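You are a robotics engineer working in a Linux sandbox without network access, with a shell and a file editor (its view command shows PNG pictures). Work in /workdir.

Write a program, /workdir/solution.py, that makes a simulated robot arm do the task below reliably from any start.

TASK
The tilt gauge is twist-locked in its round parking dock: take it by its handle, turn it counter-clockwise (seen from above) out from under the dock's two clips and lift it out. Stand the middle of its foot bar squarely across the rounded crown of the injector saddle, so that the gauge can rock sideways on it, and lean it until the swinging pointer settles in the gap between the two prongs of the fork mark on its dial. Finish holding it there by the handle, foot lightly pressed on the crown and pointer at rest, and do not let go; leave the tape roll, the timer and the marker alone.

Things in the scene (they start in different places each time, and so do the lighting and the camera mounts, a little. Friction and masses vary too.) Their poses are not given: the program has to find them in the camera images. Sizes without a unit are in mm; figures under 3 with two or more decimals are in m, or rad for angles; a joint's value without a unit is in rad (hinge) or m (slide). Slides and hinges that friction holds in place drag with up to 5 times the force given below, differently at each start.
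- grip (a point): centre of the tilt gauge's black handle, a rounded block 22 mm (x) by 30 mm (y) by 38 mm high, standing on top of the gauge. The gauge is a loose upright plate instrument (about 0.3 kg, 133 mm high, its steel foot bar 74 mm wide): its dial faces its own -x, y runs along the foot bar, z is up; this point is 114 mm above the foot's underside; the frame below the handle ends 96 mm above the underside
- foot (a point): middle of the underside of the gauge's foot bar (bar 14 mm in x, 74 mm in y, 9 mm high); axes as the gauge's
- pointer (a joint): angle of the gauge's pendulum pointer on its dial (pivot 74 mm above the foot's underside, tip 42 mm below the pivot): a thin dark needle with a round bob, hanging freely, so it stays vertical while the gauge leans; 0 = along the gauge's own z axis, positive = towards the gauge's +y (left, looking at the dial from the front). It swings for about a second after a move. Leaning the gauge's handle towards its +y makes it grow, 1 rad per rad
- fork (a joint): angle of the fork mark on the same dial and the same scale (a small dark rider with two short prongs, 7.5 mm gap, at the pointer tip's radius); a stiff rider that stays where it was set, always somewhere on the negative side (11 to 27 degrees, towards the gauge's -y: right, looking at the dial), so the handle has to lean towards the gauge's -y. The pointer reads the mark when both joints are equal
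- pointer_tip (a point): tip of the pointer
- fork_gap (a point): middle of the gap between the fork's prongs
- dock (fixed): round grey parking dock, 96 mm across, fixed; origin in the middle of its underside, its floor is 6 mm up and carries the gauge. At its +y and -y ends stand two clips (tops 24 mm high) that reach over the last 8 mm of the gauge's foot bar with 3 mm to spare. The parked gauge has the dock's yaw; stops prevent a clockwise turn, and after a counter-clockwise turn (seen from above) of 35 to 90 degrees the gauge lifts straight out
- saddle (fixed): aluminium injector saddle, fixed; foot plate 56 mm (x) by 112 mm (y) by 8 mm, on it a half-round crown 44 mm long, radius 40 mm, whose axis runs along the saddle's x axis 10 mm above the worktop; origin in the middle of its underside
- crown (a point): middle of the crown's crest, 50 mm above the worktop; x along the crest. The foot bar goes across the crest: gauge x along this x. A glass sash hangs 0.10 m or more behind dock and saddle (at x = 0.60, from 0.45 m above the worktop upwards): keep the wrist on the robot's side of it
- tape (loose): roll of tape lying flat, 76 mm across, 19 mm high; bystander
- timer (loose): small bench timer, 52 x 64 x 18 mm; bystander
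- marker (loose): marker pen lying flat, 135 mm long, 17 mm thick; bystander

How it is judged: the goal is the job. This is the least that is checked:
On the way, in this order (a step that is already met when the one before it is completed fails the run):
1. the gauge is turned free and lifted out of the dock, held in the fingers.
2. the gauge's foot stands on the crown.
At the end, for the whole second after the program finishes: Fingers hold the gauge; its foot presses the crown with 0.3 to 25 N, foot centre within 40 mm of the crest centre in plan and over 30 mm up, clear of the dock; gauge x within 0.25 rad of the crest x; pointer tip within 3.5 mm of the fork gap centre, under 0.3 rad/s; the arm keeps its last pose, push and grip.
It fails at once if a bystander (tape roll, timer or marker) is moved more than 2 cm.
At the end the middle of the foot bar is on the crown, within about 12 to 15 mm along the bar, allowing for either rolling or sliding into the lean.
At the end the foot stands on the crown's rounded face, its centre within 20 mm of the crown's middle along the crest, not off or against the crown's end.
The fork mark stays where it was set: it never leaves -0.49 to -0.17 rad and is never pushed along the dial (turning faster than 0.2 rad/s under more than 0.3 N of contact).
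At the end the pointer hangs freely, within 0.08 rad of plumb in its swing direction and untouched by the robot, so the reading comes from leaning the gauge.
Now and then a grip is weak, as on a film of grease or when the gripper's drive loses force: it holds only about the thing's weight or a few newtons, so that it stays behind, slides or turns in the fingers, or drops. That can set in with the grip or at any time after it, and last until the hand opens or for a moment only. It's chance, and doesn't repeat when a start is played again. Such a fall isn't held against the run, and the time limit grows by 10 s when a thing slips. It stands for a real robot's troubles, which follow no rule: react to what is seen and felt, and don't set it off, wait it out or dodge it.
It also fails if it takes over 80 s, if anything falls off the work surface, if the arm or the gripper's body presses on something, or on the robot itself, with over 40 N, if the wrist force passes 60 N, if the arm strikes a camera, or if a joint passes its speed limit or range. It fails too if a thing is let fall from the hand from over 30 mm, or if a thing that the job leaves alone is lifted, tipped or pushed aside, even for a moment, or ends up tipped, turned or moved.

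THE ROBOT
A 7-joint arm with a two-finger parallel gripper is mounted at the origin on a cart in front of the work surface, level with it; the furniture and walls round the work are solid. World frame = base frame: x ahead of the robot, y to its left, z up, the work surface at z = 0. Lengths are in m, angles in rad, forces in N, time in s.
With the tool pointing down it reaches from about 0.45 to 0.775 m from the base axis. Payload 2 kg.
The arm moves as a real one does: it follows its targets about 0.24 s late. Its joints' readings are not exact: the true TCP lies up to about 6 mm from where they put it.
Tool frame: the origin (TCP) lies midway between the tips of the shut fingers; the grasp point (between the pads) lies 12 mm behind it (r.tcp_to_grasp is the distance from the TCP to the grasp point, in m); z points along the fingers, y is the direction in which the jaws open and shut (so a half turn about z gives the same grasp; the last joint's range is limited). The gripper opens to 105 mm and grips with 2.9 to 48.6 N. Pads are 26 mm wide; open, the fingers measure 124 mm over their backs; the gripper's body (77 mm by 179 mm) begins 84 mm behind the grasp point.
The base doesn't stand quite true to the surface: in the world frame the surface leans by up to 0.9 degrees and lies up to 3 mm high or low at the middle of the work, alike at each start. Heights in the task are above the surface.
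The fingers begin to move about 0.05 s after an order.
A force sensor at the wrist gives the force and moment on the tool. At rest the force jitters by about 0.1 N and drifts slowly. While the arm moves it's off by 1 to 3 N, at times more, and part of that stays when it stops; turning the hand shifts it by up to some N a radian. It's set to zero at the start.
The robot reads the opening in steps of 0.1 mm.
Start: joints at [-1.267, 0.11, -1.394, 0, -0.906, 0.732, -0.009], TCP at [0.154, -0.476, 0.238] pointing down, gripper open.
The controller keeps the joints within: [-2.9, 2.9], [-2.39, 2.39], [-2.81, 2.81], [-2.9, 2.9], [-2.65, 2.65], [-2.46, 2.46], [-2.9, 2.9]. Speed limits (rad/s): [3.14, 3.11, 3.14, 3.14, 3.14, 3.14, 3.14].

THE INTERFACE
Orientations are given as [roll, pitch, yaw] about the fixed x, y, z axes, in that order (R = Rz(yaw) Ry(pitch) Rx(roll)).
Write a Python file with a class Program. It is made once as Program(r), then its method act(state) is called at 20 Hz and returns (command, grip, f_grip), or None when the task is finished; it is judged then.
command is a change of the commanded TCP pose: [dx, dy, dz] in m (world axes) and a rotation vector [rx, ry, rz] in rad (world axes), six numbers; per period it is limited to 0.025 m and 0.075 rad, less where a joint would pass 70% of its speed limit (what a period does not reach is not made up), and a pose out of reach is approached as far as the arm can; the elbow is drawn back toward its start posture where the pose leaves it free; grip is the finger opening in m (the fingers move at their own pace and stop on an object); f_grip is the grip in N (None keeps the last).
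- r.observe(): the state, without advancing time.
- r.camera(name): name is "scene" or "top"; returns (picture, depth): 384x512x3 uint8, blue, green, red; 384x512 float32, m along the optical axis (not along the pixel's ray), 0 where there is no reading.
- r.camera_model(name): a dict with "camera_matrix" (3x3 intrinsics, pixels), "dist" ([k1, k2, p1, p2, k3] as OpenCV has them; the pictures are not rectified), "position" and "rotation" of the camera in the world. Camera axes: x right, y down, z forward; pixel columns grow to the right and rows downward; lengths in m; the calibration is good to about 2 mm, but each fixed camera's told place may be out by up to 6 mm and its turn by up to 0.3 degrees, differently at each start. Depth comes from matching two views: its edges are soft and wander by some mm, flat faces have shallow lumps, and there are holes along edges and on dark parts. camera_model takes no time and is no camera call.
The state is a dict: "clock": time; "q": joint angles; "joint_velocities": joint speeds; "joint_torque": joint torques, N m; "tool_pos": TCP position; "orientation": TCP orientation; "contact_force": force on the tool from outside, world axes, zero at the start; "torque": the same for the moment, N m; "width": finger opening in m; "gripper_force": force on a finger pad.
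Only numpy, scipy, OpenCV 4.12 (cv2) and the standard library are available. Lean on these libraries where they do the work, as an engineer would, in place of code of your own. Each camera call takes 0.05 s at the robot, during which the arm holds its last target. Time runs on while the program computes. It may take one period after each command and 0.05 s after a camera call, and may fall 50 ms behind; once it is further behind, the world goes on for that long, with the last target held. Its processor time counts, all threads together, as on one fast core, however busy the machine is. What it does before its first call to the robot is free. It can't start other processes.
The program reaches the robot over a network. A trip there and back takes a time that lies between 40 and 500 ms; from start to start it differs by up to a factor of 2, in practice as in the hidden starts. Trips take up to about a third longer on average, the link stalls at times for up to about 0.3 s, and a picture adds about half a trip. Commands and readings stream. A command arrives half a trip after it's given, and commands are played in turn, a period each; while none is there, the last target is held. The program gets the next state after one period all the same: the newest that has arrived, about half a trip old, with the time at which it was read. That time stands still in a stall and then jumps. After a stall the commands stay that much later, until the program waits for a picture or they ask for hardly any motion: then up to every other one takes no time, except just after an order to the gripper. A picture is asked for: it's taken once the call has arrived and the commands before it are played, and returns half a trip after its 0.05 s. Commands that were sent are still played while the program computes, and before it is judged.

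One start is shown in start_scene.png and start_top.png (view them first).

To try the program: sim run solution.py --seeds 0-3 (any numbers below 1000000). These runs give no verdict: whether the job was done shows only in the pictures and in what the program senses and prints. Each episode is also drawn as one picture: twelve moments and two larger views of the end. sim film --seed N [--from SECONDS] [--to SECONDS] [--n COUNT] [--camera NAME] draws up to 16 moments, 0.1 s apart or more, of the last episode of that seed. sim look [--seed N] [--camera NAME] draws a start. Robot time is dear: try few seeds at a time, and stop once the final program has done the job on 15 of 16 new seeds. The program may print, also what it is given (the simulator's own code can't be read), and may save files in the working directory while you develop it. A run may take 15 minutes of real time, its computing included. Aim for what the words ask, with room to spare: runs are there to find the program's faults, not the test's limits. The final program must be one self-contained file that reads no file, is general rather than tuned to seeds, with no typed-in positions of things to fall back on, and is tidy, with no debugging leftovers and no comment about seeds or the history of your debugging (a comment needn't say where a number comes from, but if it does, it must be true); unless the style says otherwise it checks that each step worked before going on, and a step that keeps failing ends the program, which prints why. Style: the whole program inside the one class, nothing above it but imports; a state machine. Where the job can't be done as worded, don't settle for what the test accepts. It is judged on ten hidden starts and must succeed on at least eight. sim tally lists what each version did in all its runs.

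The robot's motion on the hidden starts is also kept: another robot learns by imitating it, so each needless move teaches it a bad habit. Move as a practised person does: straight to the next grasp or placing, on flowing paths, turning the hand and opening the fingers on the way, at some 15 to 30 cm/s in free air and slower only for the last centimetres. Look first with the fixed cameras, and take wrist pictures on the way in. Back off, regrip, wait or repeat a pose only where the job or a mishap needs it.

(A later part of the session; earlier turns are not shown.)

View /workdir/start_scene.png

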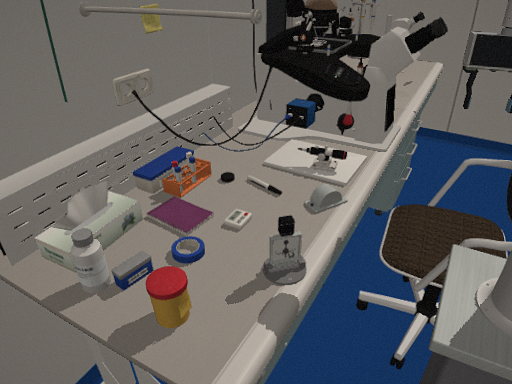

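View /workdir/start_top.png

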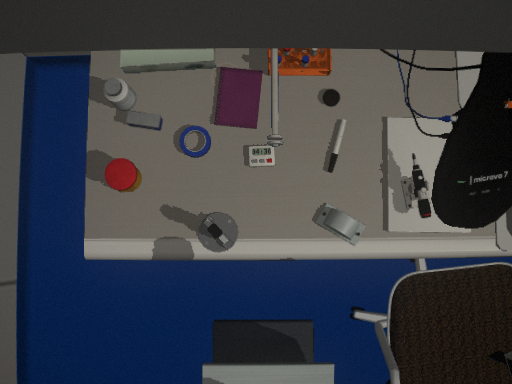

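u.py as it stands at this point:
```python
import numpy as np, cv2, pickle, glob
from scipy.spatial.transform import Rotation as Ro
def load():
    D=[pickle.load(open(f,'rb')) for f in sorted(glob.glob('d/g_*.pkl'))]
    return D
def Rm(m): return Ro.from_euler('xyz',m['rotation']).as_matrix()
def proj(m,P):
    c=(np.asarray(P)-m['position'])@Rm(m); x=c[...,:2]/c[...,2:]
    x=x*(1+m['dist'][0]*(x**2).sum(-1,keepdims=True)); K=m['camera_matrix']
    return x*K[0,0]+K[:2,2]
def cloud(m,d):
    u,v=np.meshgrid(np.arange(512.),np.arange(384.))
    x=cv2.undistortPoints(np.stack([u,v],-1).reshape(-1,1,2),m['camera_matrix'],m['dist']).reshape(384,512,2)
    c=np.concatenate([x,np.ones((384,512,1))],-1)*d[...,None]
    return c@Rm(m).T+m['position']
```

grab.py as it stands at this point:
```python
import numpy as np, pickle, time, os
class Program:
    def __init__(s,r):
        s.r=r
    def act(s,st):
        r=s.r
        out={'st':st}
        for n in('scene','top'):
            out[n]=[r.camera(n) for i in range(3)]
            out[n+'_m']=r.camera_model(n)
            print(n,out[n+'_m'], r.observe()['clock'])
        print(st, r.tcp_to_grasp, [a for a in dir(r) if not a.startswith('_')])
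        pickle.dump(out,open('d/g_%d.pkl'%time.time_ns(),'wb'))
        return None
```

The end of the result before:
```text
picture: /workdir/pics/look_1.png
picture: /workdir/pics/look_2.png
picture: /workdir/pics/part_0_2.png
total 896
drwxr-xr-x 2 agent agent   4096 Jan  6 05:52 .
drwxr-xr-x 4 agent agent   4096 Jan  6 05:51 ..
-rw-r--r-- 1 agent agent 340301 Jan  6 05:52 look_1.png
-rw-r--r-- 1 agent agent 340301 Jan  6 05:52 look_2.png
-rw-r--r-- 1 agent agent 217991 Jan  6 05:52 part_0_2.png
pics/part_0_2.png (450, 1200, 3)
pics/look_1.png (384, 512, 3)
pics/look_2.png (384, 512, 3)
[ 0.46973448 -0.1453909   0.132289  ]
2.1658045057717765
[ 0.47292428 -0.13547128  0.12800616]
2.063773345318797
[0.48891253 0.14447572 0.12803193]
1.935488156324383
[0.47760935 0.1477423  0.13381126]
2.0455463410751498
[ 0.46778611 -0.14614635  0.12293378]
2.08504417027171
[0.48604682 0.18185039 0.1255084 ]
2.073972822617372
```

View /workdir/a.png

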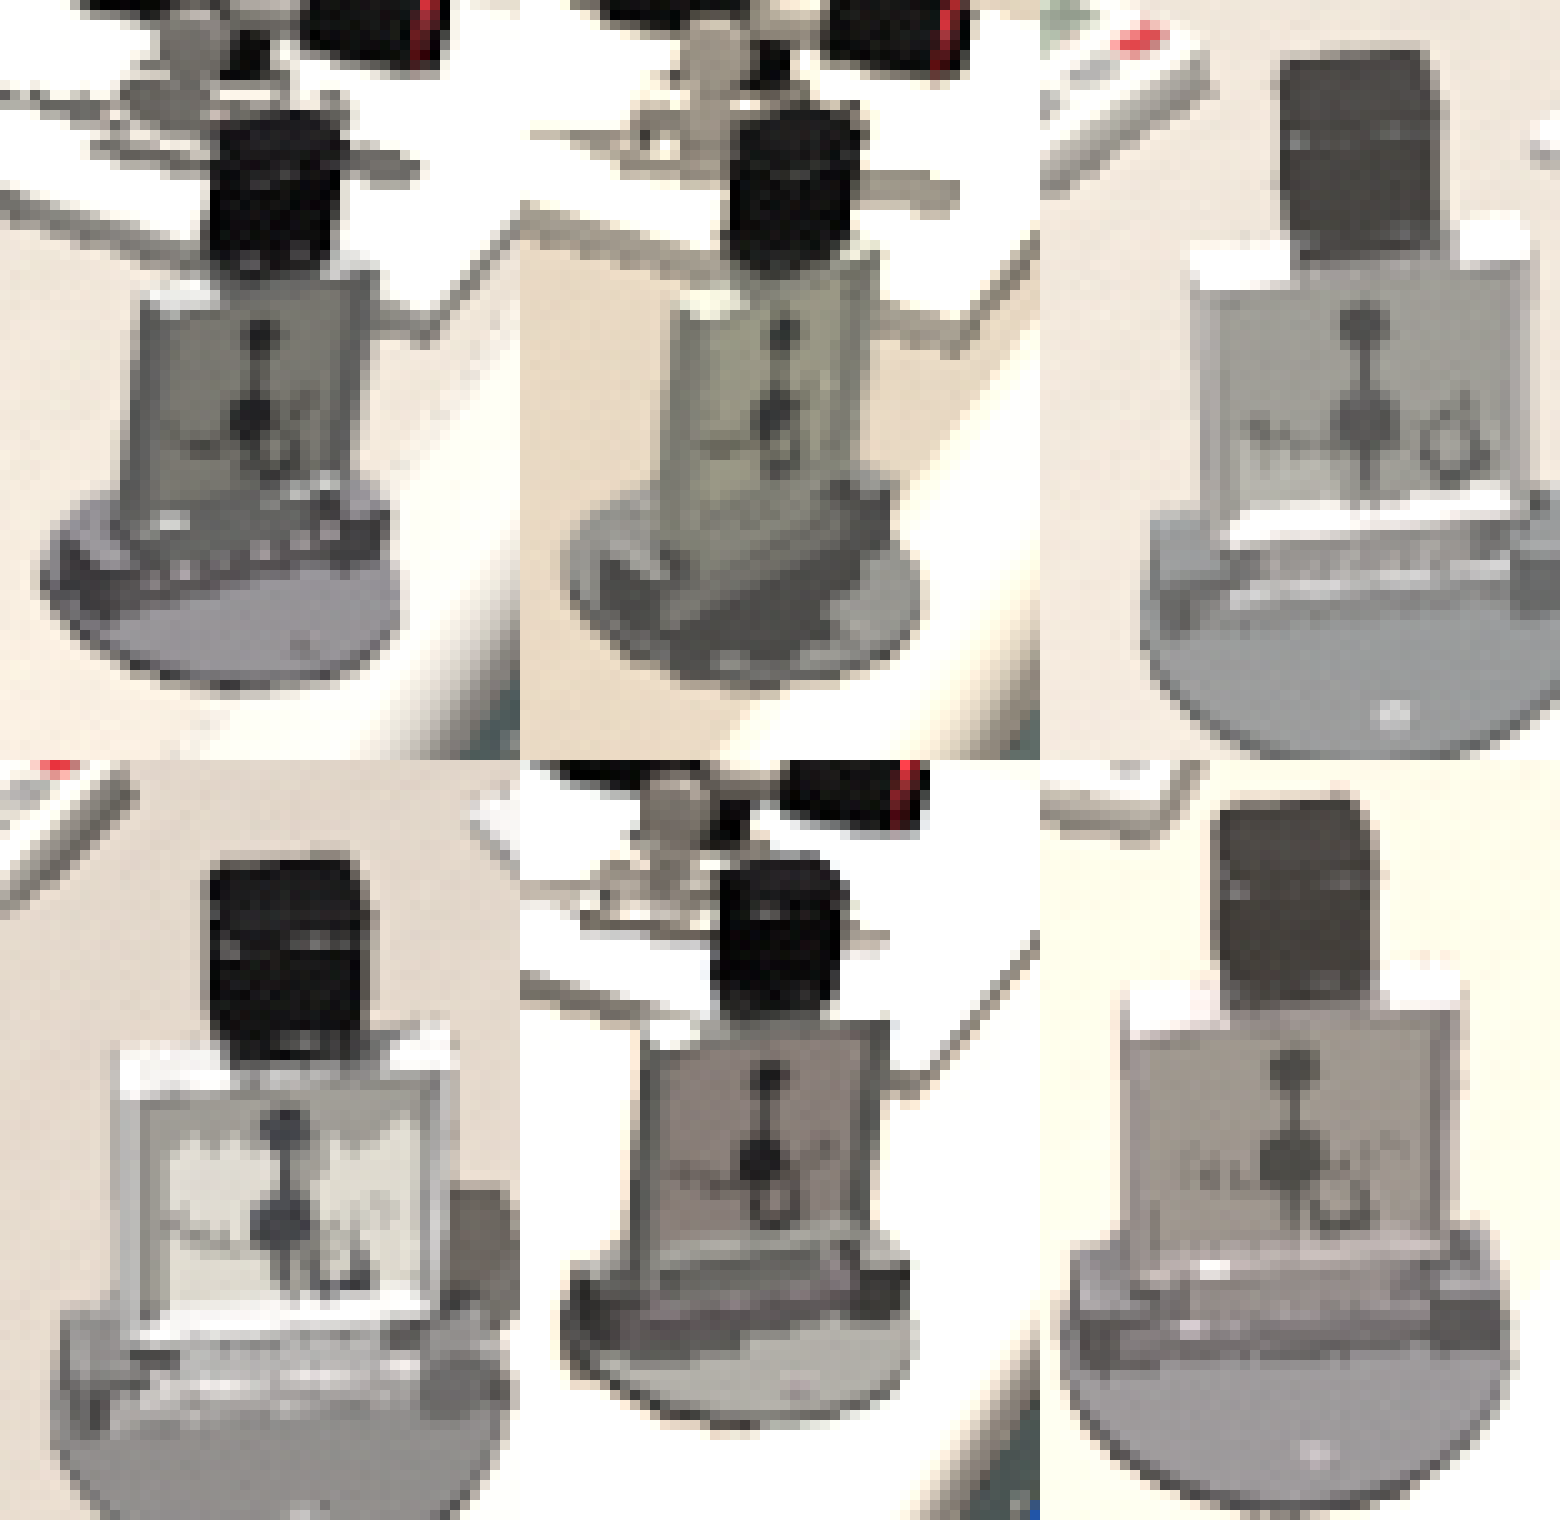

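```bash
cd /workdir; cat > v3.py <<'E'
from u import *
D=load()
d=D[0]
H=np.full((800,800),-1.)
for n in('top','scene'):
    dp=d[n][0][1];P=cloud(d[n+'_m'],dp)[dp>0]; P=P[(P[:,2]<.9)]
    i=((1.2-P[:,0])*500).astype(int); j=((.7-P[:,1])*500).astype(int); k=(i>=0)&(i<800)&(j>=0)&(j<800)
    np.maximum.at(H,(i[k],j[k]),P[k,2])
H=cv2.dilate(H,np.ones((3,3)))
h=cv2.applyColorMap(np.clip((H+.02)/.6*255,0,255).astype('u1'),cv2.COLORMAP_TURBO); h[H<-.1]=0
cv2.circle(h,(350,600),250,(255,255,255));cv2.circle(h,(350,600),225,(155,155,155)); cv2.circle(h,(int((.7+.476)*500),int((1.2-.154)*500)),5,(0,0,255),-1)
cv2.imwrite('a.png',h)
for d in D:
  for n in('top','scene'):
    dp=d[n][0][1];P=cloud(d[n+'_m'],dp)[dp>0]
    Q=P[(abs(P[:,0]-.58)<.13)&(abs(P[:,1]-.03)<.27)&(abs(P[:,2])<.02)]
    A=np.c_[Q[:,0]-.5,Q[:,1],np.ones(len(Q))];k=np.ones(len(Q),bool)
    for it in range(5):
        c=np.linalg.lstsq(A[k],Q[k,2],rcond=None)[0]; e=Q[:,2]-A@c; k=abs(e)<2.5*e[k].std()
    dd=d[n][0][1]-d[n][1][1]
    print(n,(c*1000).round(1),e[k].std().round(4), np.median(abs(dd[180:240,200:300]))*1.05)
E
python3 v3.py
```

View /workdir/a.png

View /workdir/pics/part_0_2.png

```text
top [-15.   -0.9   3.3] 0.0035 0.003296971
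scene [-10.6   2.5   1.3] 0.0016 0.002347496
top [-10.    5.7  -3.9] 0.0035 0.0032277524
scene [-15.1   7.8  -7.5] 0.0017 0.002442187
top [-15.8   2.1  -3.6] 0.0034 0.0034556238
scene [-14.5   7.5  -2.3] 0.0015 0.0025700477
top [-9.3  3.4  5.7] 0.0036 0.003378269
scene [-8.8 10.9 -7.9] 0.0016 0.0026469647
top [-12.5  -0.3  -5.9] 0.0036 0.0033706962
scene [-16.9   5.2   0.7] 0.0017 0.00261029
top [-15.8   3.7  -9. ] 0.0034 0.0031808761
scene [-12.7   3.7   1.9] 0.0017 0.0025905443
```

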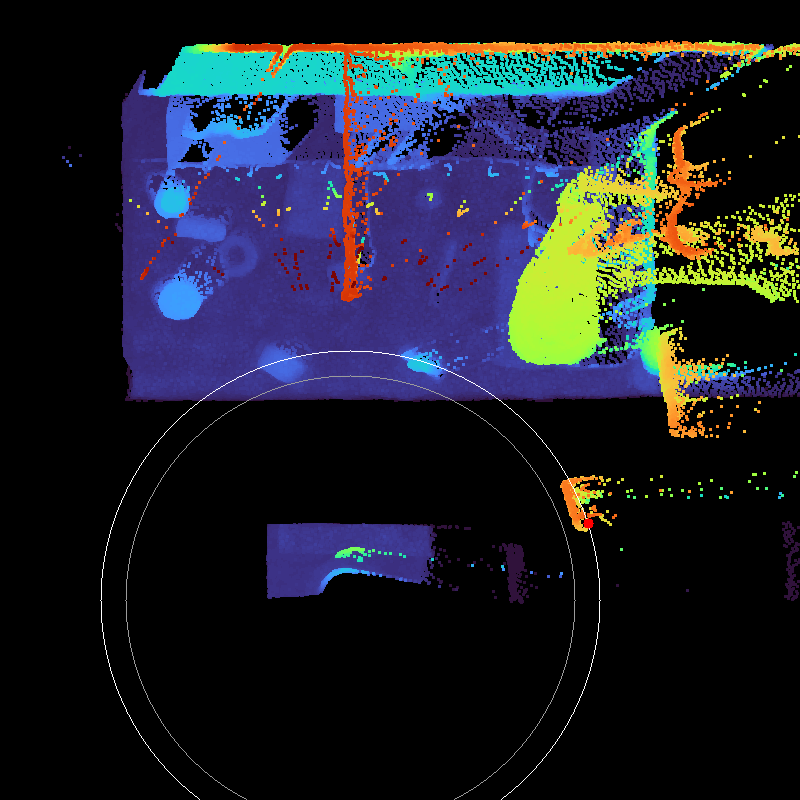

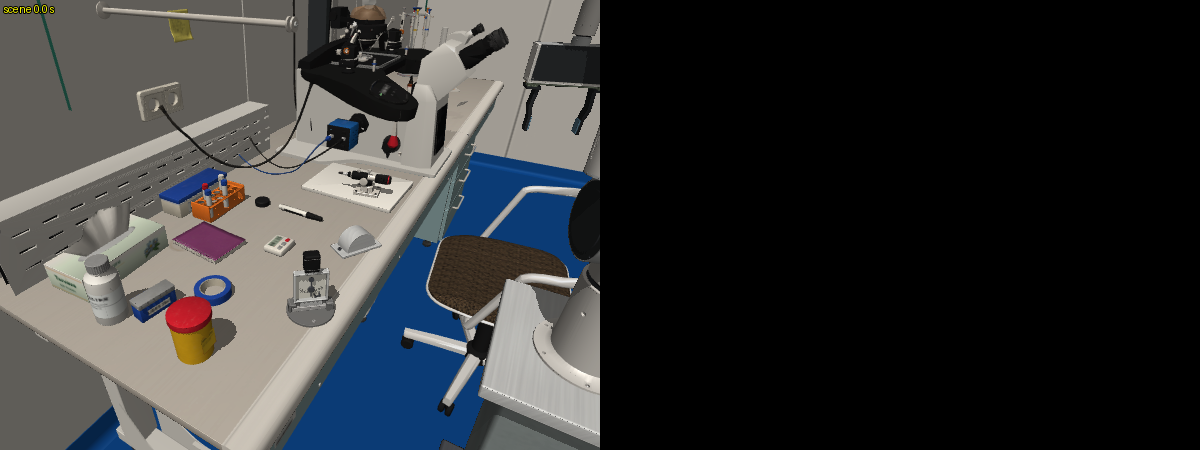

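```bash
cd /workdir; sed -i 's/range(3)/range(1)/; /print/d' grab.py; sim run grab.py --seeds 6-25 | grep -c ran
cat > v4.py <<'E'
from u import *
D=load()
from scipy import ndimage as ni
for d in D:
    dp=d['top'][0][1];P=cloud(d['top_m'],dp)
    k=(dp>0)&(abs(P[...,0]-.48)<.09)&(abs(P[...,1])<.29)
    z0=np.median(P[k&(abs(P[...,2])<.02)][:,2])
    L,n=ni.label(k&(P[...,2]-z0>.025)&(P[...,2]<.16))
    o=[]
    for i in range(1,n+1):
        Q=P[L==i]
        if len(Q)<100: continue
        w,v=np.linalg.eigh(np.cov(Q[:,:2].T)); a=v[:,0]*np.sign(v[0,0])
        o.append((round(np.percentile(Q[:,2],95)-z0,3),*Q[:,:2].mean(0).round(3),round(np.arctan2(a[1],a[0]),2),*np.sqrt(w*12).round(3),len(Q)))
    print(*[' '.join('%6.3f'%x for x in t)+' |' for t in sorted(o)])
d=D[0]
dp=d['scene'][0][1];P=cloud(d['scene_m'],dp)[dp>0]
P=P[(P[:,0]>.4)&(P[:,0]<.6)&(P[:,1]>-.5)&(P[:,1]<-.25)&(P[:,2]>.1)]
for z in np.arange(.1,.5,.02):
    Q=P[(P[:,2]>z)&(P[:,2]<z+.02)]
    if len(Q)>3: print(round(z,2),len(Q),Q[:,0].min().round(3),Q[:,1].max().round(3),Q[np.argmax(Q[:,1]-Q[:,0])].round(3))
E
python3 v4.py
```

```text
20
 0.051  0.469  0.133 -0.420  0.043  0.068 525.000 |  0.138  0.472 -0.142 -0.640  0.020  0.072 293.000 |
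 0.055  0.475  0.255 -0.460  0.045  0.066 539.000 |  0.139  0.472 -0.133 -0.420  0.018  0.077 258.000 |
 0.051  0.491 -0.070 -0.080  0.046  0.070 578.000 |  0.139  0.488  0.145 -0.910  0.025  0.080 330.000 |
 0.051  0.488 -0.095 -0.510  0.044  0.070 541.000 |  0.138  0.476  0.147 -1.010  0.024  0.061 248.000 |
 0.053  0.485  0.225 -0.560  0.046  0.071 560.000 |  0.134  0.471 -0.146 -0.840  0.028  0.076 333.000 |
 0.048  0.475 -0.145 -0.460  0.042  0.068 519.000 |  0.142  0.478  0.176 -1.090  0.018  0.050 216.000 |
 0.054  0.496  0.146  0.070  0.044  0.068 514.000 |  0.137  0.483 -0.090 -0.580  0.023  0.033 110.000 |
 0.054  0.489 -0.144 -0.280  0.043  0.073 555.000 |  0.140  0.475  0.251 -0.550  0.019  0.069 257.000 |
 0.052  0.483  0.240 -0.100  0.047  0.068 581.000 |  0.135  0.478 -0.077 -0.810  0.022  0.084 290.000 |
 0.051  0.492 -0.114 -0.370  0.043  0.071 538.000 |  0.138  0.482  0.152 -0.730  0.022  0.072 268.000 |
 0.051  0.465 -0.068 -0.410  0.045  0.068 555.000 |  0.139  0.459  0.172 -1.260  0.017  0.037 169.000 |
 0.050  0.481 -0.177 -0.030  0.042  0.067 490.000 |  0.138  0.489  0.133 -0.900  0.022  0.070 268.000 |
 0.052  0.474  0.254 -0.600  0.043  0.067 504.000 |  0.131  0.478 -0.164 -0.850  0.025  0.077 290.000 |
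 0.051  0.492  0.235 -0.550  0.046  0.067 544.000 |  0.138  0.472 -0.066 -0.800  0.022  0.082 270.000 |
 0.049  0.485  0.163 -0.200  0.046  0.073 604.000 |  0.140  0.482 -0.116 -0.410  0.024  0.073 364.000 |
 0.052  0.478 -0.177 -0.390  0.044  0.067 534.000 |  0.138  0.479  0.229 -1.060  0.021  0.070 330.000 |
 0.049  0.478  0.164 -0.030  0.043  0.066 489.000 |  0.140  0.481 -0.202 -0.830  0.028  0.076 391.000 |
 0.052  0.468 -0.141 -0.250  0.044  0.066 533.000 |  0.141  0.495  0.141 -0.320  0.018  0.045 107.000 |
 0.052  0.478  0.250 -0.290  0.043  0.073 534.000 |  0.139  0.485 -0.095 -0.960  0.028  0.067 275.000 |
 0.051  0.479  0.219 -0.170  0.043  0.069 505.000 |  0.139  0.495 -0.113 -0.930  0.022  0.073 326.000 |
 0.052  0.472  0.167 -0.020  0.041  0.067 489.000 |  0.139  0.475 -0.197 -0.670  0.025  0.073 302.000 |
 0.050  0.487 -0.056 -0.360  0.045  0.064 506.000 |  0.139  0.483  0.196 -1.050  0.022  0.048 239.000 |
 0.049  0.484 -0.082 -0.580  0.043  0.071 529.000 |  0.099  0.466  0.185 -1.190  0.017  0.027 103.000 |
 0.053  0.476  0.129 -0.140  0.046  0.070 566.000 |  0.138  0.480 -0.062 -0.640  0.026  0.076 330.000 |
 0.054  0.472  0.173 -0.660  0.044  0.071 564.000 |  0.138  0.478 -0.113 -0.600  0.028  0.075 344.000 |
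 0.050  0.464 -0.172 -0.150  0.044  0.069 515.000 |  0.140  0.467  0.095 -0.790  0.021  0.078 303.000 |
0.12 5 0.527 -0.432 [ 0.527 -0.436  0.136]
0.14 26 0.513 -0.391 [ 0.518 -0.391  0.159]
0.16 46 0.513 -0.388 [ 0.513 -0.394  0.163]
0.18 28 0.519 -0.401 [ 0.52  -0.402  0.187]
0.2 13 0.495 -0.411 [ 0.52  -0.416  0.217]
0.22 32 0.48 -0.356 [ 0.483 -0.374  0.239]
0.24 168 0.474 -0.322 [ 0.491 -0.337  0.255]
0.26 378 0.472 -0.319 [ 0.492 -0.336  0.261]
0.28 490 0.502 -0.322 [ 0.509 -0.336  0.28 ]
0.3 85 0.577 -0.347 [ 0.577 -0.354  0.3  ]
```

```bash
cd /workdir; cat > dev1.py <<'E'
import numpy as np, cv2, pickle, time
from scipy.spatial.transform import Rotation as Ro
from scipy import ndimage as ni
def Rm(m): return Ro.from_euler('xyz',m['rotation']).as_matrix()
def rays(m):
    u,v=np.meshgrid(np.arange(512.),np.arange(384.))
    x=cv2.undistortPoints(np.stack([u,v],-1).reshape(-1,1,2),m['camera_matrix'],m['dist']).reshape(384,512,2)
    return np.concatenate([x,np.ones((384,512,1))],-1)@Rm(m).T
def ease(s): s=np.clip(s,0,1); return s*s*(3-2*s)
Z=lambda a:Ro.from_euler('z',a)
class Program:
    def __init__(s,r):
        s.r=r; s.g=s.run(); s.log=[]; s.pics=[]; s.tag=''
    def act(s,st):
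        s.st=st
        if not hasattr(s,'p'):
            s.p=st['tool_pos'].copy(); s.R=Ro.from_euler('xyz',st['orientation']); s.w=.105; s.f=10
        p,R=s.p.copy(),s.R
        try: next(s.g)
        except StopIteration:
            pickle.dump(dict(log=s.log,pics=s.pics,info=s.info),open('d/r_%d.pkl'%time.time_ns(),'wb')); return None
        s.log.append((s.tag,st,s.p.copy(),s.R.as_rotvec()))
        return np.r_[s.p-p,(s.R*R.inv()).as_rotvec()],s.w,s.f
    def snap(s,n):
        im,d=s.r.camera(n); m=s.r.camera_model(n); s.pics.append((s.tag,n,im,d,m,s.r.observe())); return im,d,m
    def go(s,tag,p,R,T):
        s.tag=tag;p0,R0=s.p.copy(),s.R; rv=(R*R0.inv()).as_rotvec(); n=int(T*20)
        for i in range(1,n+1):
            e=ease(i/n); s.p=p0+(np.array(p)-p0)*e; s.R=Ro.from_rotvec(rv*e)*R0; yield
    def wait(s,tag,T):
        s.tag=tag
        for i in range(int(T*20)): yield
    def run(s):
        im,d,m=s.snap('top'); ry=rays(m); P=m['position']+ry*d[...,None]
        Q=m['position']+ry*((.135-m['position'][2])/ry[...,2:])
        roi=(abs(Q[...,0]-.48)<.09)&(abs(Q[...,1])<.29)
        c=np.median(P[roi&(abs(P[...,2]-.125)<.025)],0)
        k=(np.linalg.norm(Q[...,:2]-c[:2],axis=-1)<.025)&(im.max(-1)<28); ct=Q[k].mean(0)
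        im,d,m=s.snap('scene'); P=m['position']+rays(m)*d[...,None]
        k=(np.linalg.norm(P[...,:2]-c[:2],axis=-1)<.05)&(P[...,2]>.02)&(P[...,2]<.105); k=ni.binary_erosion(k,iterations=3)
        F=P[k][:,:2]; w,v=np.linalg.eigh(np.cov(F.T)); a=v[:,0]*np.sign(v[0,0]); yaw=np.arctan2(a[1],a[0]); cs=F.mean(0)+a*.003
        print(ct,cs,yaw); c=(ct[:2]+cs)/2; s.info=(ct,cs,yaw)
        R0=Z(yaw)*Ro.from_euler('y',np.pi)
        s.tag='arc'; a0=np.arctan2(s.p[1],s.p[0]); a1=np.arctan2(c[1],c[0]); r0=np.hypot(*s.p[:2]); r1=np.hypot(*c); Rs=s.R; rv=(R0*Rs.inv()).as_rotvec(); z0=s.p[2]; s.w=.07
        for i in range(1,71):
            e=ease(i/70); an=a0+(a1-a0)*e; r=r0+(r1-r0)*e; s.p=np.array([r*np.cos(an),r*np.sin(an),z0+(.18-z0)*e]); s.R=Ro.from_rotvec(rv*e)*Rs; yield
        yield from s.go('down',[*c,.113],R0,1); yield from s.wait('pre',.6); s.snap('scene')
        s.w=0; s.f=8; yield from s.wait('close',1.2); s.f=40; yield from s.wait('firm',.7); s.snap('scene')
        yield from s.go('twist',s.p,Z(.95)*R0,1.5); yield from s.wait('tw',.4)
        yield from s.go('lift',[*c,.22],s.R,1); yield from s.wait('up',.5)
        cp=m['position']; p=np.array([.36,.50,.50]); vy=np.arctan2(p[1]-cp[1],p[0]-cp[0])
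        yield from s.go('t',[.44,.33,.36],R0,2.5)
        for dy in(0,.6,-.6,1.2):
            yield from s.go('t',p,Z(vy+dy)*Ro.from_euler('y',np.pi),2); yield from s.wait('show',1.2); s.snap('scene')
E
sim run dev1.py --seeds 2-3; cat > lg.py <<'E'
from u import *
import sys
np.set_printoptions(suppress=True,linewidth=200)
d=pickle.load(open(sys.argv[1],'rb')); tags=sys.argv[2].split(',')
for i,(t,st,p,R) in enumerate(d['log']):
    if t in tags and i%int(sys.argv[3])==0:
        e=(Ro.from_euler('xyz',st['orientation'])*Ro.from_rotvec(R).inv()).as_rotvec()
        f=lambda a,n:' '.join(n%x for x in a)
        print('%-7s %5.2f cmd %s err %s re %s F %s M %s w %.1f g %.1f'%(t,st['clock'],f(p*1e3,'%.1f'),f((st['tool_pos']-p)*1e3,'%.1f'),f(e*1e3,'%.0f'),f(st['contact_force'],'%.1f'),f(st['torque'],'%.2f'),st['width']*1e3,st['gripper_force']))
E
for f in d/r_*; do python3 lg.py $f down,pre,close,firm,twist,tw,lift,up 3; done
```

```text
seed 2: ran (30.46 s, 0.05 s of it while the program computed)
  peaks (forces smoothed over 0.04 s; joint_speed as a share of its limit): {'wrist_N': 7.6, 'joint_speed': 0.42}
  printed:
    [0.48106766 0.14668747 0.135     ] [0.47264809 0.14796812] -0.8937145088461531
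seed 3: ran (29.72 s)
  peaks (forces smoothed over 0.04 s; joint_speed as a share of its limit): {'wrist_N': 10.44, 'joint_speed': 0.42}
  printed:
    [ 0.47436429 -0.13899364  0.135     ] [ 0.47519855 -0.13695901] -0.5533003279371006
seed 2 drawn, picture: /workdir/pics/film_28_2.png
seed 3 drawn, picture: /workdir/pics/film_28_3.png
2 run
down     4.18 cmd 474.8 -138.0 175.9 err -3.3 -12.0 6.4 re -0 -2 -18 F 0.4 0.3 -1.1 M 0.01 0.01 -0.00 w 70.1 g 0.0
down     4.33 cmd 474.8 -138.0 165.5 err -1.1 -4.5 15.7 re -0 -1 -7 F -0.6 -0.6 -0.8 M 0.00 0.01 0.01 w 70.1 g 0.0
down     4.48 cmd 474.8 -138.0 151.5 err -0.1 -1.3 28.8 re -0 -2 -2 F -0.4 0.1 0.2 M -0.01 0.01 0.01 w 70.1 g 0.0
down     4.63 cmd 474.8 -138.0 136.6 err 0.3 -0.6 39.4 re -1 -2 -1 F -0.6 0.4 -0.0 M -0.00 0.01 0.01 w 70.1 g 0.0
down     4.78 cmd 474.8 -138.0 123.5 err 0.3 -0.4 42.8 re -0 -2 -1 F -0.3 -0.5 -0.2 M -0.01 0.01 0.00 w 70.1 g 0.0
down     4.93 cmd 474.8 -138.0 114.9 err 0.1 -0.2 38.1 re -0 -1 -0 F -0.1 -0.0 -0.8 M -0.02 0.01 -0.00 w 70.1 g 0.0
pre      5.08 cmd 474.8 -138.0 113.0 err 0.0 -0.1 25.7 re -0 -1 -0 F 0.4 -0.7 -0.2 M -0.01 0.01 0.00 w 70.1 g 0.0
pre      5.23 cmd 474.8 -138.0 113.0 err -0.1 -0.0 13.0 re -0 -0 -0 F -0.3 -0.8 -0.4 M -0.01 0.01 -0.00 w 70.1 g 0.0
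pre      5.38 cmd 474.8 -138.0 113.0 err -0.2 0.0 4.6 re 0 -0 -0 F 0.3 -0.3 -0.4 M -0.02 0.01 0.00 w 70.1 g 0.0
pre      5.53 cmd 474.8 -138.0 113.0 err 0.0 -0.0 1.7 re -0 -1 -0 F 0.1 0.0 -0.5 M -0.02 0.01 0.00 w 70.1 g 0.0
close    5.68 cmd 474.8 -138.0 113.0 err 0.3 -0.1 1.1 re -0 -2 -0 F 0.0 -0.1 -0.3 M -0.01 0.00 -0.00 w 70.1 g 0.0
close    6.17 cmd 474.8 -138.0 113.0 err 0.0 -0.5 0.6 re -1 -1 0 F 0.1 0.1 -0.3 M -0.01 0.01 0.00 w 70.1 g 0.0
close    6.33 cmd 474.8 -138.0 113.0 err 0.0 -0.5 0.6 re -1 -1 0 F 0.0 0.2 -0.3 M -0.00 0.00 0.00 w 65.2 g 0.0
close    6.47 cmd 474.8 -138.0 113.0 err 0.0 -0.5 0.6 re -1 -1 0 F -0.1 0.0 -0.3 M -0.01 0.01 -0.00 w 41.3 g 0.0
close    6.62 cmd 474.8 -138.0 113.0 err -0.0 -0.5 0.5 re -2 -1 0 F -0.5 -0.3 -0.1 M -0.11 0.05 0.01 w 30.2 g 8.0
close    6.78 cmd 474.8 -138.0 113.0 err -0.0 -0.5 0.5 re -2 -1 0 F -0.2 -0.3 -0.1 M -0.11 0.02 0.00 w 30.2 g 8.0
close    6.92 cmd 474.8 -138.0 113.0 err -0.0 -0.5 0.5 re -2 -1 0 F -0.1 -0.3 -0.2 M -0.12 0.02 0.00 w 30.2 g 8.0
close    7.08 cmd 474.8 -138.0 113.0 err -0.0 -0.5 0.5 re -2 -1 0 F -0.2 -0.4 -0.2 M -0.12 0.03 -0.00 w 30.2 g 8.0
firm     7.22 cmd 474.8 -138.0 113.0 err -0.0 -0.5 0.6 re -2 -1 0 F -0.1 0.4 -0.1 M -0.07 0.07 0.00 w 30.0 g 8.0
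firm     7.38 cmd 474.8 -138.0 113.0 err 0.2 -0.6 0.6 re -2 -2 0 F -0.4 -0.2 -0.7 M -0.13 0.08 -0.00 w 30.0 g 8.0
firm     7.53 cmd 474.8 -138.0 113.0 err 0.2 -0.6 0.6 re -2 -2 0 F -0.3 -0.3 -0.8 M -0.15 0.09 0.01 w 29.9 g 21.4
firm     7.67 cmd 474.8 -138.0 113.0 err 0.2 -0.6 0.6 re -2 -2 0 F -0.3 -0.1 -0.7 M -0.15 0.09 -0.00 w 29.9 g 21.4
firm     7.83 cmd 474.8 -138.0 113.0 err 0.2 -0.6 0.6 re -2 -2 0 F -0.3 -0.1 -0.6 M -0.13 0.08 0.00 w 29.7 g 40.0
twist    8.32 cmd 474.8 -138.0 113.0 err 0.2 -0.6 0.6 re -2 -2 -12 F -0.4 -0.3 -0.8 M -0.13 0.08 -0.00 w 29.7 g 40.0
twist    8.47 cmd 474.8 -138.0 113.0 err 0.2 -0.6 0.6 re -2 -2 -70 F -0.2 -0.2 -0.7 M -0.13 0.08 0.01 w 29.7 g 40.0
twist    8.62 cmd 474.8 -138.0 113.0 err 0.2 -0.6 0.6 re -2 -2 -166 F -0.4 0.0 -0.8 M -0.12 0.08 -0.01 w 29.7 g 40.0
twist    8.77 cmd 474.8 -138.0 113.0 err 0.2 -0.6 0.6 re -1 -2 -269 F -0.8 0.9 -0.9 M 0.11 0.16 -0.03 w 29.7 g 40.0
twist    8.92 cmd 474.8 -138.0 113.0 err 0.2 -0.6 0.6 re -1 -2 -353 F -0.2 0.2 1.1 M 0.13 0.04 -0.03 w 29.7 g 40.0
twist    9.07 cmd 474.8 -138.0 113.0 err 0.6 -0.7 0.6 re -1 -3 -405 F 0.7 0.8 -0.2 M 0.19 -0.18 -0.02 w 29.7 g 40.0
twist    9.22 cmd 474.8 -138.0 113.0 err 0.9 -0.8 0.6 re -1 -4 -423 F 0.5 0.4 0.8 M 0.18 -0.32 -0.03 w 29.7 g 40.0
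twist    9.37 cmd 474.8 -138.0 113.0 err 1.2 -0.8 0.7 re -1 -4 -406 F 0.6 0.4 2.3 M 0.32 -0.43 -0.05 w 29.7 g 40.0
twist    9.52 cmd 474.8 -138.0 113.0 err 1.5 -0.4 0.7 re -0 -5 -353 F 1.6 0.0 4.2 M 0.40 -0.50 -0.06 w 29.7 g 40.0
twist    9.67 cmd 474.8 -138.0 113.0 err 1.7 -0.1 0.8 re 0 -5 -265 F 2.1 0.6 6.4 M 0.62 -0.60 -0.07 w 29.7 g 40.0
tw       9.82 cmd 474.8 -138.0 113.0 err 2.0 0.1 0.8 re 0 -6 -154 F 2.3 1.5 7.2 M 0.81 -0.57 -0.08 w 29.7 g 40.0
tw       9.97 cmd 474.8 -138.0 113.0 err 2.1 0.2 0.9 re 0 -6 -68 F 2.2 1.2 8.1 M 0.93 -0.56 -0.10 w 29.7 g 40.0
tw      10.12 cmd 474.8 -138.0 113.0 err 2.2 0.3 0.9 re 1 -6 -22 F 2.0 2.1 8.9 M 1.01 -0.57 -0.10 w 29.7 g 40.0
lift    10.27 cmd 474.8 -138.0 119.5 err 2.2 0.3 -5.6 re 1 -6 -6 F 2.1 1.3 9.5 M 0.93 -0.50 -0.09 w 29.7 g 40.0
lift    10.42 cmd 474.8 -138.0 136.1 err 2.2 0.3 -22.2 re 1 -6 -2 F 1.9 1.8 9.3 M 1.05 -0.55 -0.12 w 29.7 g 40.0
lift    10.57 cmd 474.8 -138.0 158.5 err 2.1 0.3 -44.6 re 1 -6 -1 F 2.5 1.7 9.3 M 0.94 -0.72 -0.12 w 29.7 g 40.0
lift    10.72 cmd 474.8 -138.0 182.3 err -2.2 1.5 -67.4 re 4 7 0 F -0.3 -0.3 -5.3 M -0.02 0.09 0.01 w 29.7 g 40.0
lift    10.87 cmd 474.8 -138.0 203.3 err -1.8 1.4 -71.6 re 4 6 1 F -0.3 -0.3 -4.1 M -0.02 -0.01 0.00 w 29.7 g 40.0
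lift    11.02 cmd 474.8 -138.0 217.0 err 0.5 0.8 -60.7 re 2 -1 1 F -0.1 -0.4 -3.1 M -0.01 -0.01 0.01 w 29.7 g 40.0
up      11.17 cmd 474.8 -138.0 220.0 err 0.8 0.6 -40.1 re 2 -2 1 F -0.6 0.1 -3.8 M -0.01 0.02 -0.00 w 29.7 g 40.0
up      11.32 cmd 474.8 -138.0 220.0 err 1.0 0.6 -19.6 re 1 -3 1 F -1.0 -0.2 -3.4 M -0.01 0.01 0.01 w 29.7 g 40.0
up      11.47 cmd 474.8 -138.0 220.0 err 1.0 0.6 -6.0 re 1 -3 1 F -0.8 -0.1 -3.2 M -0.00 0.01 -0.00 w 29.7 g 40.0
up      11.62 cmd 474.8 -138.0 220.0 err 0.5 0.7 -1.3 re 2 -2 1 F -0.3 -0.2 -3.2 M -0.01 0.01 0.00 w 29.7 g 40.0
down     4.38 cmd 476.9 147.3 175.9 err 8.1 -24.9 11.3 re 2 -8 -11 F -0.7 0.0 0.3 M 0.01 0.01 -0.00 w 70.1 g 0.0
down     4.53 cmd 476.9 147.3 165.5 err 3.5 -10.3 18.1 re 1 -4 -4 F -0.9 0.3 0.5 M 0.02 0.02 -0.00 w 70.1 g 0.0
down     4.67 cmd 476.9 147.3 151.5 err 1.0 -2.8 30.0 re 1 -2 -1 F 0.0 -0.1 0.5 M 0.01 0.02 -0.01 w 70.1 g 0.0
down     4.83 cmd 476.9 147.3 136.6 err 0.5 -0.6 42.0 re 1 -2 -1 F 0.3 0.3 0.0 M -0.01 0.02 -0.00 w 70.1 g 0.0
down     4.97 cmd 476.9 147.3 123.5 err 0.4 -0.2 47.2 re 0 -1 -1 F -0.4 -0.3 -0.5 M 0.01 0.02 0.00 w 70.1 g 0.0
down     5.12 cmd 476.9 147.3 114.9 err 0.2 -0.5 43.6 re -1 -1 -1 F 0.1 -0.8 -0.2 M -0.01 0.02 -0.00 w 70.1 g 0.0
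pre      5.28 cmd 476.9 147.3 113.0 err 0.1 -0.4 31.2 re -1 -0 -0 F 0.3 -0.0 0.3 M 0.00 0.00 -0.00 w 70.1 g 0.0
pre      5.42 cmd 476.9 147.3 113.0 err -0.1 -0.3 17.6 re -1 -0 -0 F -0.2 0.5 0.0 M -0.01 0.00 0.01 w 70.1 g 0.0
pre      5.58 cmd 476.9 147.3 113.0 err -0.2 -0.3 7.2 re -1 0 -0 F -0.4 0.4 0.1 M 0.00 0.01 -0.00 w 70.1 g 0.0
pre      5.72 cmd 476.9 147.3 113.0 err -0.2 -0.3 2.3 re -1 -0 -0 F 0.3 -0.3 0.3 M -0.00 0.01 -0.00 w 70.1 g 0.0
close    5.88 cmd 476.9 147.3 113.0 err 0.1 -0.2 1.2 re -1 -1 -0 F 0.0 -0.3 0.4 M -0.00 -0.01 0.00 w 70.1 g 0.0
close    6.45 cmd 476.9 147.3 113.0 err 0.1 -0.2 0.6 re -1 -1 -0 F 0.0 -0.2 0.4 M -0.00 0.01 -0.00 w 70.1 g 0.0
close    6.60 cmd 476.9 147.3 113.0 err 0.1 -0.2 0.6 re -1 -1 -0 F -0.1 -0.3 0.2 M -0.01 0.01 -0.01 w 70.1 g 0.0
close    6.75 cmd 476.9 147.3 113.0 err 0.1 -0.2 0.6 re -1 -1 -0 F 0.1 -0.2 0.3 M 0.00 0.00 0.00 w 51.2 g 0.0
close    6.90 cmd 476.9 147.3 113.0 err 0.1 -0.7 0.6 re -2 -1 0 F -1.1 -1.2 1.3 M -0.29 0.39 0.03 w 30.2 g 8.0
close    7.05 cmd 476.9 147.3 113.0 err 0.1 -0.8 0.6 re -2 -1 0 F -1.5 -1.2 0.6 M -0.24 0.39 0.02 w 30.2 g 8.0
close    7.20 cmd 476.9 147.3 113.0 err 0.0 -0.8 0.6 re -2 -1 0 F -1.8 -1.5 0.3 M -0.34 0.48 0.01 w 30.2 g 8.0
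close    7.35 cmd 476.9 147.3 113.0 err 0.0 -0.8 0.6 re -2 -1 0 F -1.8 -1.3 0.2 M -0.35 0.48 0.03 w 30.2 g 8.0
firm     7.50 cmd 476.9 147.3 113.0 err 0.1 -0.8 0.6 re -2 -1 0 F -1.9 -1.4 0.3 M -0.34 0.48 0.02 w 30.2 g 8.0
firm     7.65 cmd 476.9 147.3 113.0 err 0.1 -0.8 0.6 re -2 -1 0 F -1.9 -1.4 0.2 M -0.35 0.48 0.02 w 30.2 g 8.0
firm     7.80 cmd 476.9 147.3 113.0 err -0.4 -1.0 0.4 re -3 0 0 F -5.6 -3.9 5.1 M -1.10 1.41 0.03 w 29.9 g 40.0
firm     7.95 cmd 476.9 147.3 113.0 err -0.5 -1.0 0.2 re -3 0 0 F -4.9 -3.8 4.8 M -1.06 1.32 0.04 w 29.9 g 40.0
firm     8.10 cmd 476.9 147.3 113.0 err -0.5 -1.0 0.2 re -3 0 0 F -4.8 -3.9 4.8 M -1.07 1.32 0.03 w 29.9 g 40.0
twist    8.68 cmd 476.9 147.3 113.0 err -0.5 -1.0 0.2 re -3 0 -12 F -4.7 -3.7 4.7 M -1.06 1.32 0.04 w 29.9 g 40.0
twist    8.82 cmd 476.9 147.3 113.0 err -0.5 -1.0 0.2 re -3 0 -70 F -4.6 -3.8 4.7 M -1.06 1.32 0.04 w 29.9 g 40.0
twist    8.97 cmd 476.9 147.3 113.0 err -0.5 -1.0 0.2 re -3 0 -166 F -4.7 -3.9 4.8 M -1.06 1.32 0.04 w 29.9 g 40.0
twist    9.12 cmd 476.9 147.3 113.0 err -0.5 -1.0 0.2 re -3 0 -282 F -4.0 -4.0 3.0 M -1.05 1.20 -0.00 w 29.9 g 40.0
twist    9.28 cmd 476.9 147.3 113.0 err -0.5 -1.0 0.2 re -3 -0 -381 F -3.0 -4.0 1.0 M -1.07 1.03 -0.05 w 29.9 g 40.0
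twist    9.43 cmd 476.9 147.3 113.0 err -0.5 -1.0 0.2 re -3 -0 -446 F -3.2 -4.0 2.5 M -1.19 1.00 -0.06 w 29.9 g 40.0
twist    9.57 cmd 476.9 147.3 113.0 err -0.5 -1.1 0.2 re -3 -0 -474 F -2.9 -5.4 2.0 M -1.38 0.95 -0.07 w 29.9 g 40.0
twist    9.72 cmd 476.9 147.3 113.0 err -0.7 -1.1 0.0 re -3 -0 -461 F -2.6 -6.1 3.5 M -1.59 0.89 -0.09 w 29.9 g 40.0
twist    9.88 cmd 476.9 147.3 113.0 err -0.8 -1.2 -0.1 re -3 0 -409 F -2.1 -4.6 0.9 M -1.43 0.63 -0.06 w 29.9 g 40.0
twist   10.03 cmd 476.9 147.3 113.0 err 0.1 -0.7 -0.2 re -2 -2 -316 F -0.5 1.2 -1.3 M 0.04 0.09 -0.01 w 29.7 g 40.0
tw      10.18 cmd 476.9 147.3 113.0 err 0.1 -0.8 -0.1 re -2 -2 -197 F 0.0 0.0 -2.6 M 0.01 0.00 0.00 w 29.7 g 40.0
tw      10.32 cmd 476.9 147.3 113.0 err 0.1 -0.7 -0.1 re -2 -2 -99 F 0.7 -0.4 -2.2 M 0.05 -0.07 -0.01 w 29.7 g 40.0
tw      10.47 cmd 476.9 147.3 113.0 err 0.4 -0.7 -0.1 re -2 -2 -37 F 0.0 -0.0 -2.4 M 0.04 -0.07 -0.00 w 29.7 g 40.0
lift    10.62 cmd 476.9 147.3 119.5 err 0.4 -0.7 -6.6 re -2 -2 -10 F 0.4 0.1 -1.8 M 0.07 -0.09 -0.01 w 29.7 g 40.0
lift    10.78 cmd 476.9 147.3 136.1 err 0.4 -0.7 -23.2 re -2 -2 -2 F 0.5 0.3 -1.5 M 0.06 -0.08 -0.00 w 29.7 g 40.0
lift    10.93 cmd 476.9 147.3 158.5 err 0.4 -0.7 -45.6 re -2 -2 0 F 0.4 -0.1 -1.4 M 0.06 -0.06 -0.01 w 29.7 g 40.0
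lift    11.07 cmd 476.9 147.3 182.3 err -0.5 -0.3 -69.1 re -1 0 1 F 0.9 0.1 -3.4 M 0.03 -0.07 -0.01 w 29.7 g 40.0
lift    11.22 cmd 476.9 147.3 203.3 err -2.0 -0.6 -77.6 re -2 5 1 F 0.0 -0.4 -2.9 M -0.01 0.02 0.01 w 29.7 g 40.0
lift    11.38 cmd 476.9 147.3 217.0 err 0.1 0.1 -69.1 re -0 -1 1 F -0.1 -1.2 -3.1 M -0.00 0.00 0.00 w 29.7 g 40.0
up      11.53 cmd 476.9 147.3 220.0 err 0.4 0.2 -48.7 re 0 -2 1 F 0.1 -0.0 -3.8 M -0.03 0.01 -0.00 w 29.7 g 40.0
up      11.68 cmd 476.9 147.3 220.0 err 0.6 0.3 -26.8 re 0 -3 1 F -0.7 -0.3 -3.3 M -0.02 0.02 0.01 w 29.7 g 40.0
up      11.82 cmd 476.9 147.3 220.0 err 0.6 0.3 -10.1 re 0 -3 1 F -0.1 -0.5 -2.2 M -0.01 0.02 0.00 w 29.7 g 40.0
up      11.97 cmd 476.9 147.3 220.0 err 0.4 0.2 -2.2 re 0 -3 1 F 0.4 0.2 -2.2 M -0.01 0.01 -0.01 w 29.7 g 40.0
```

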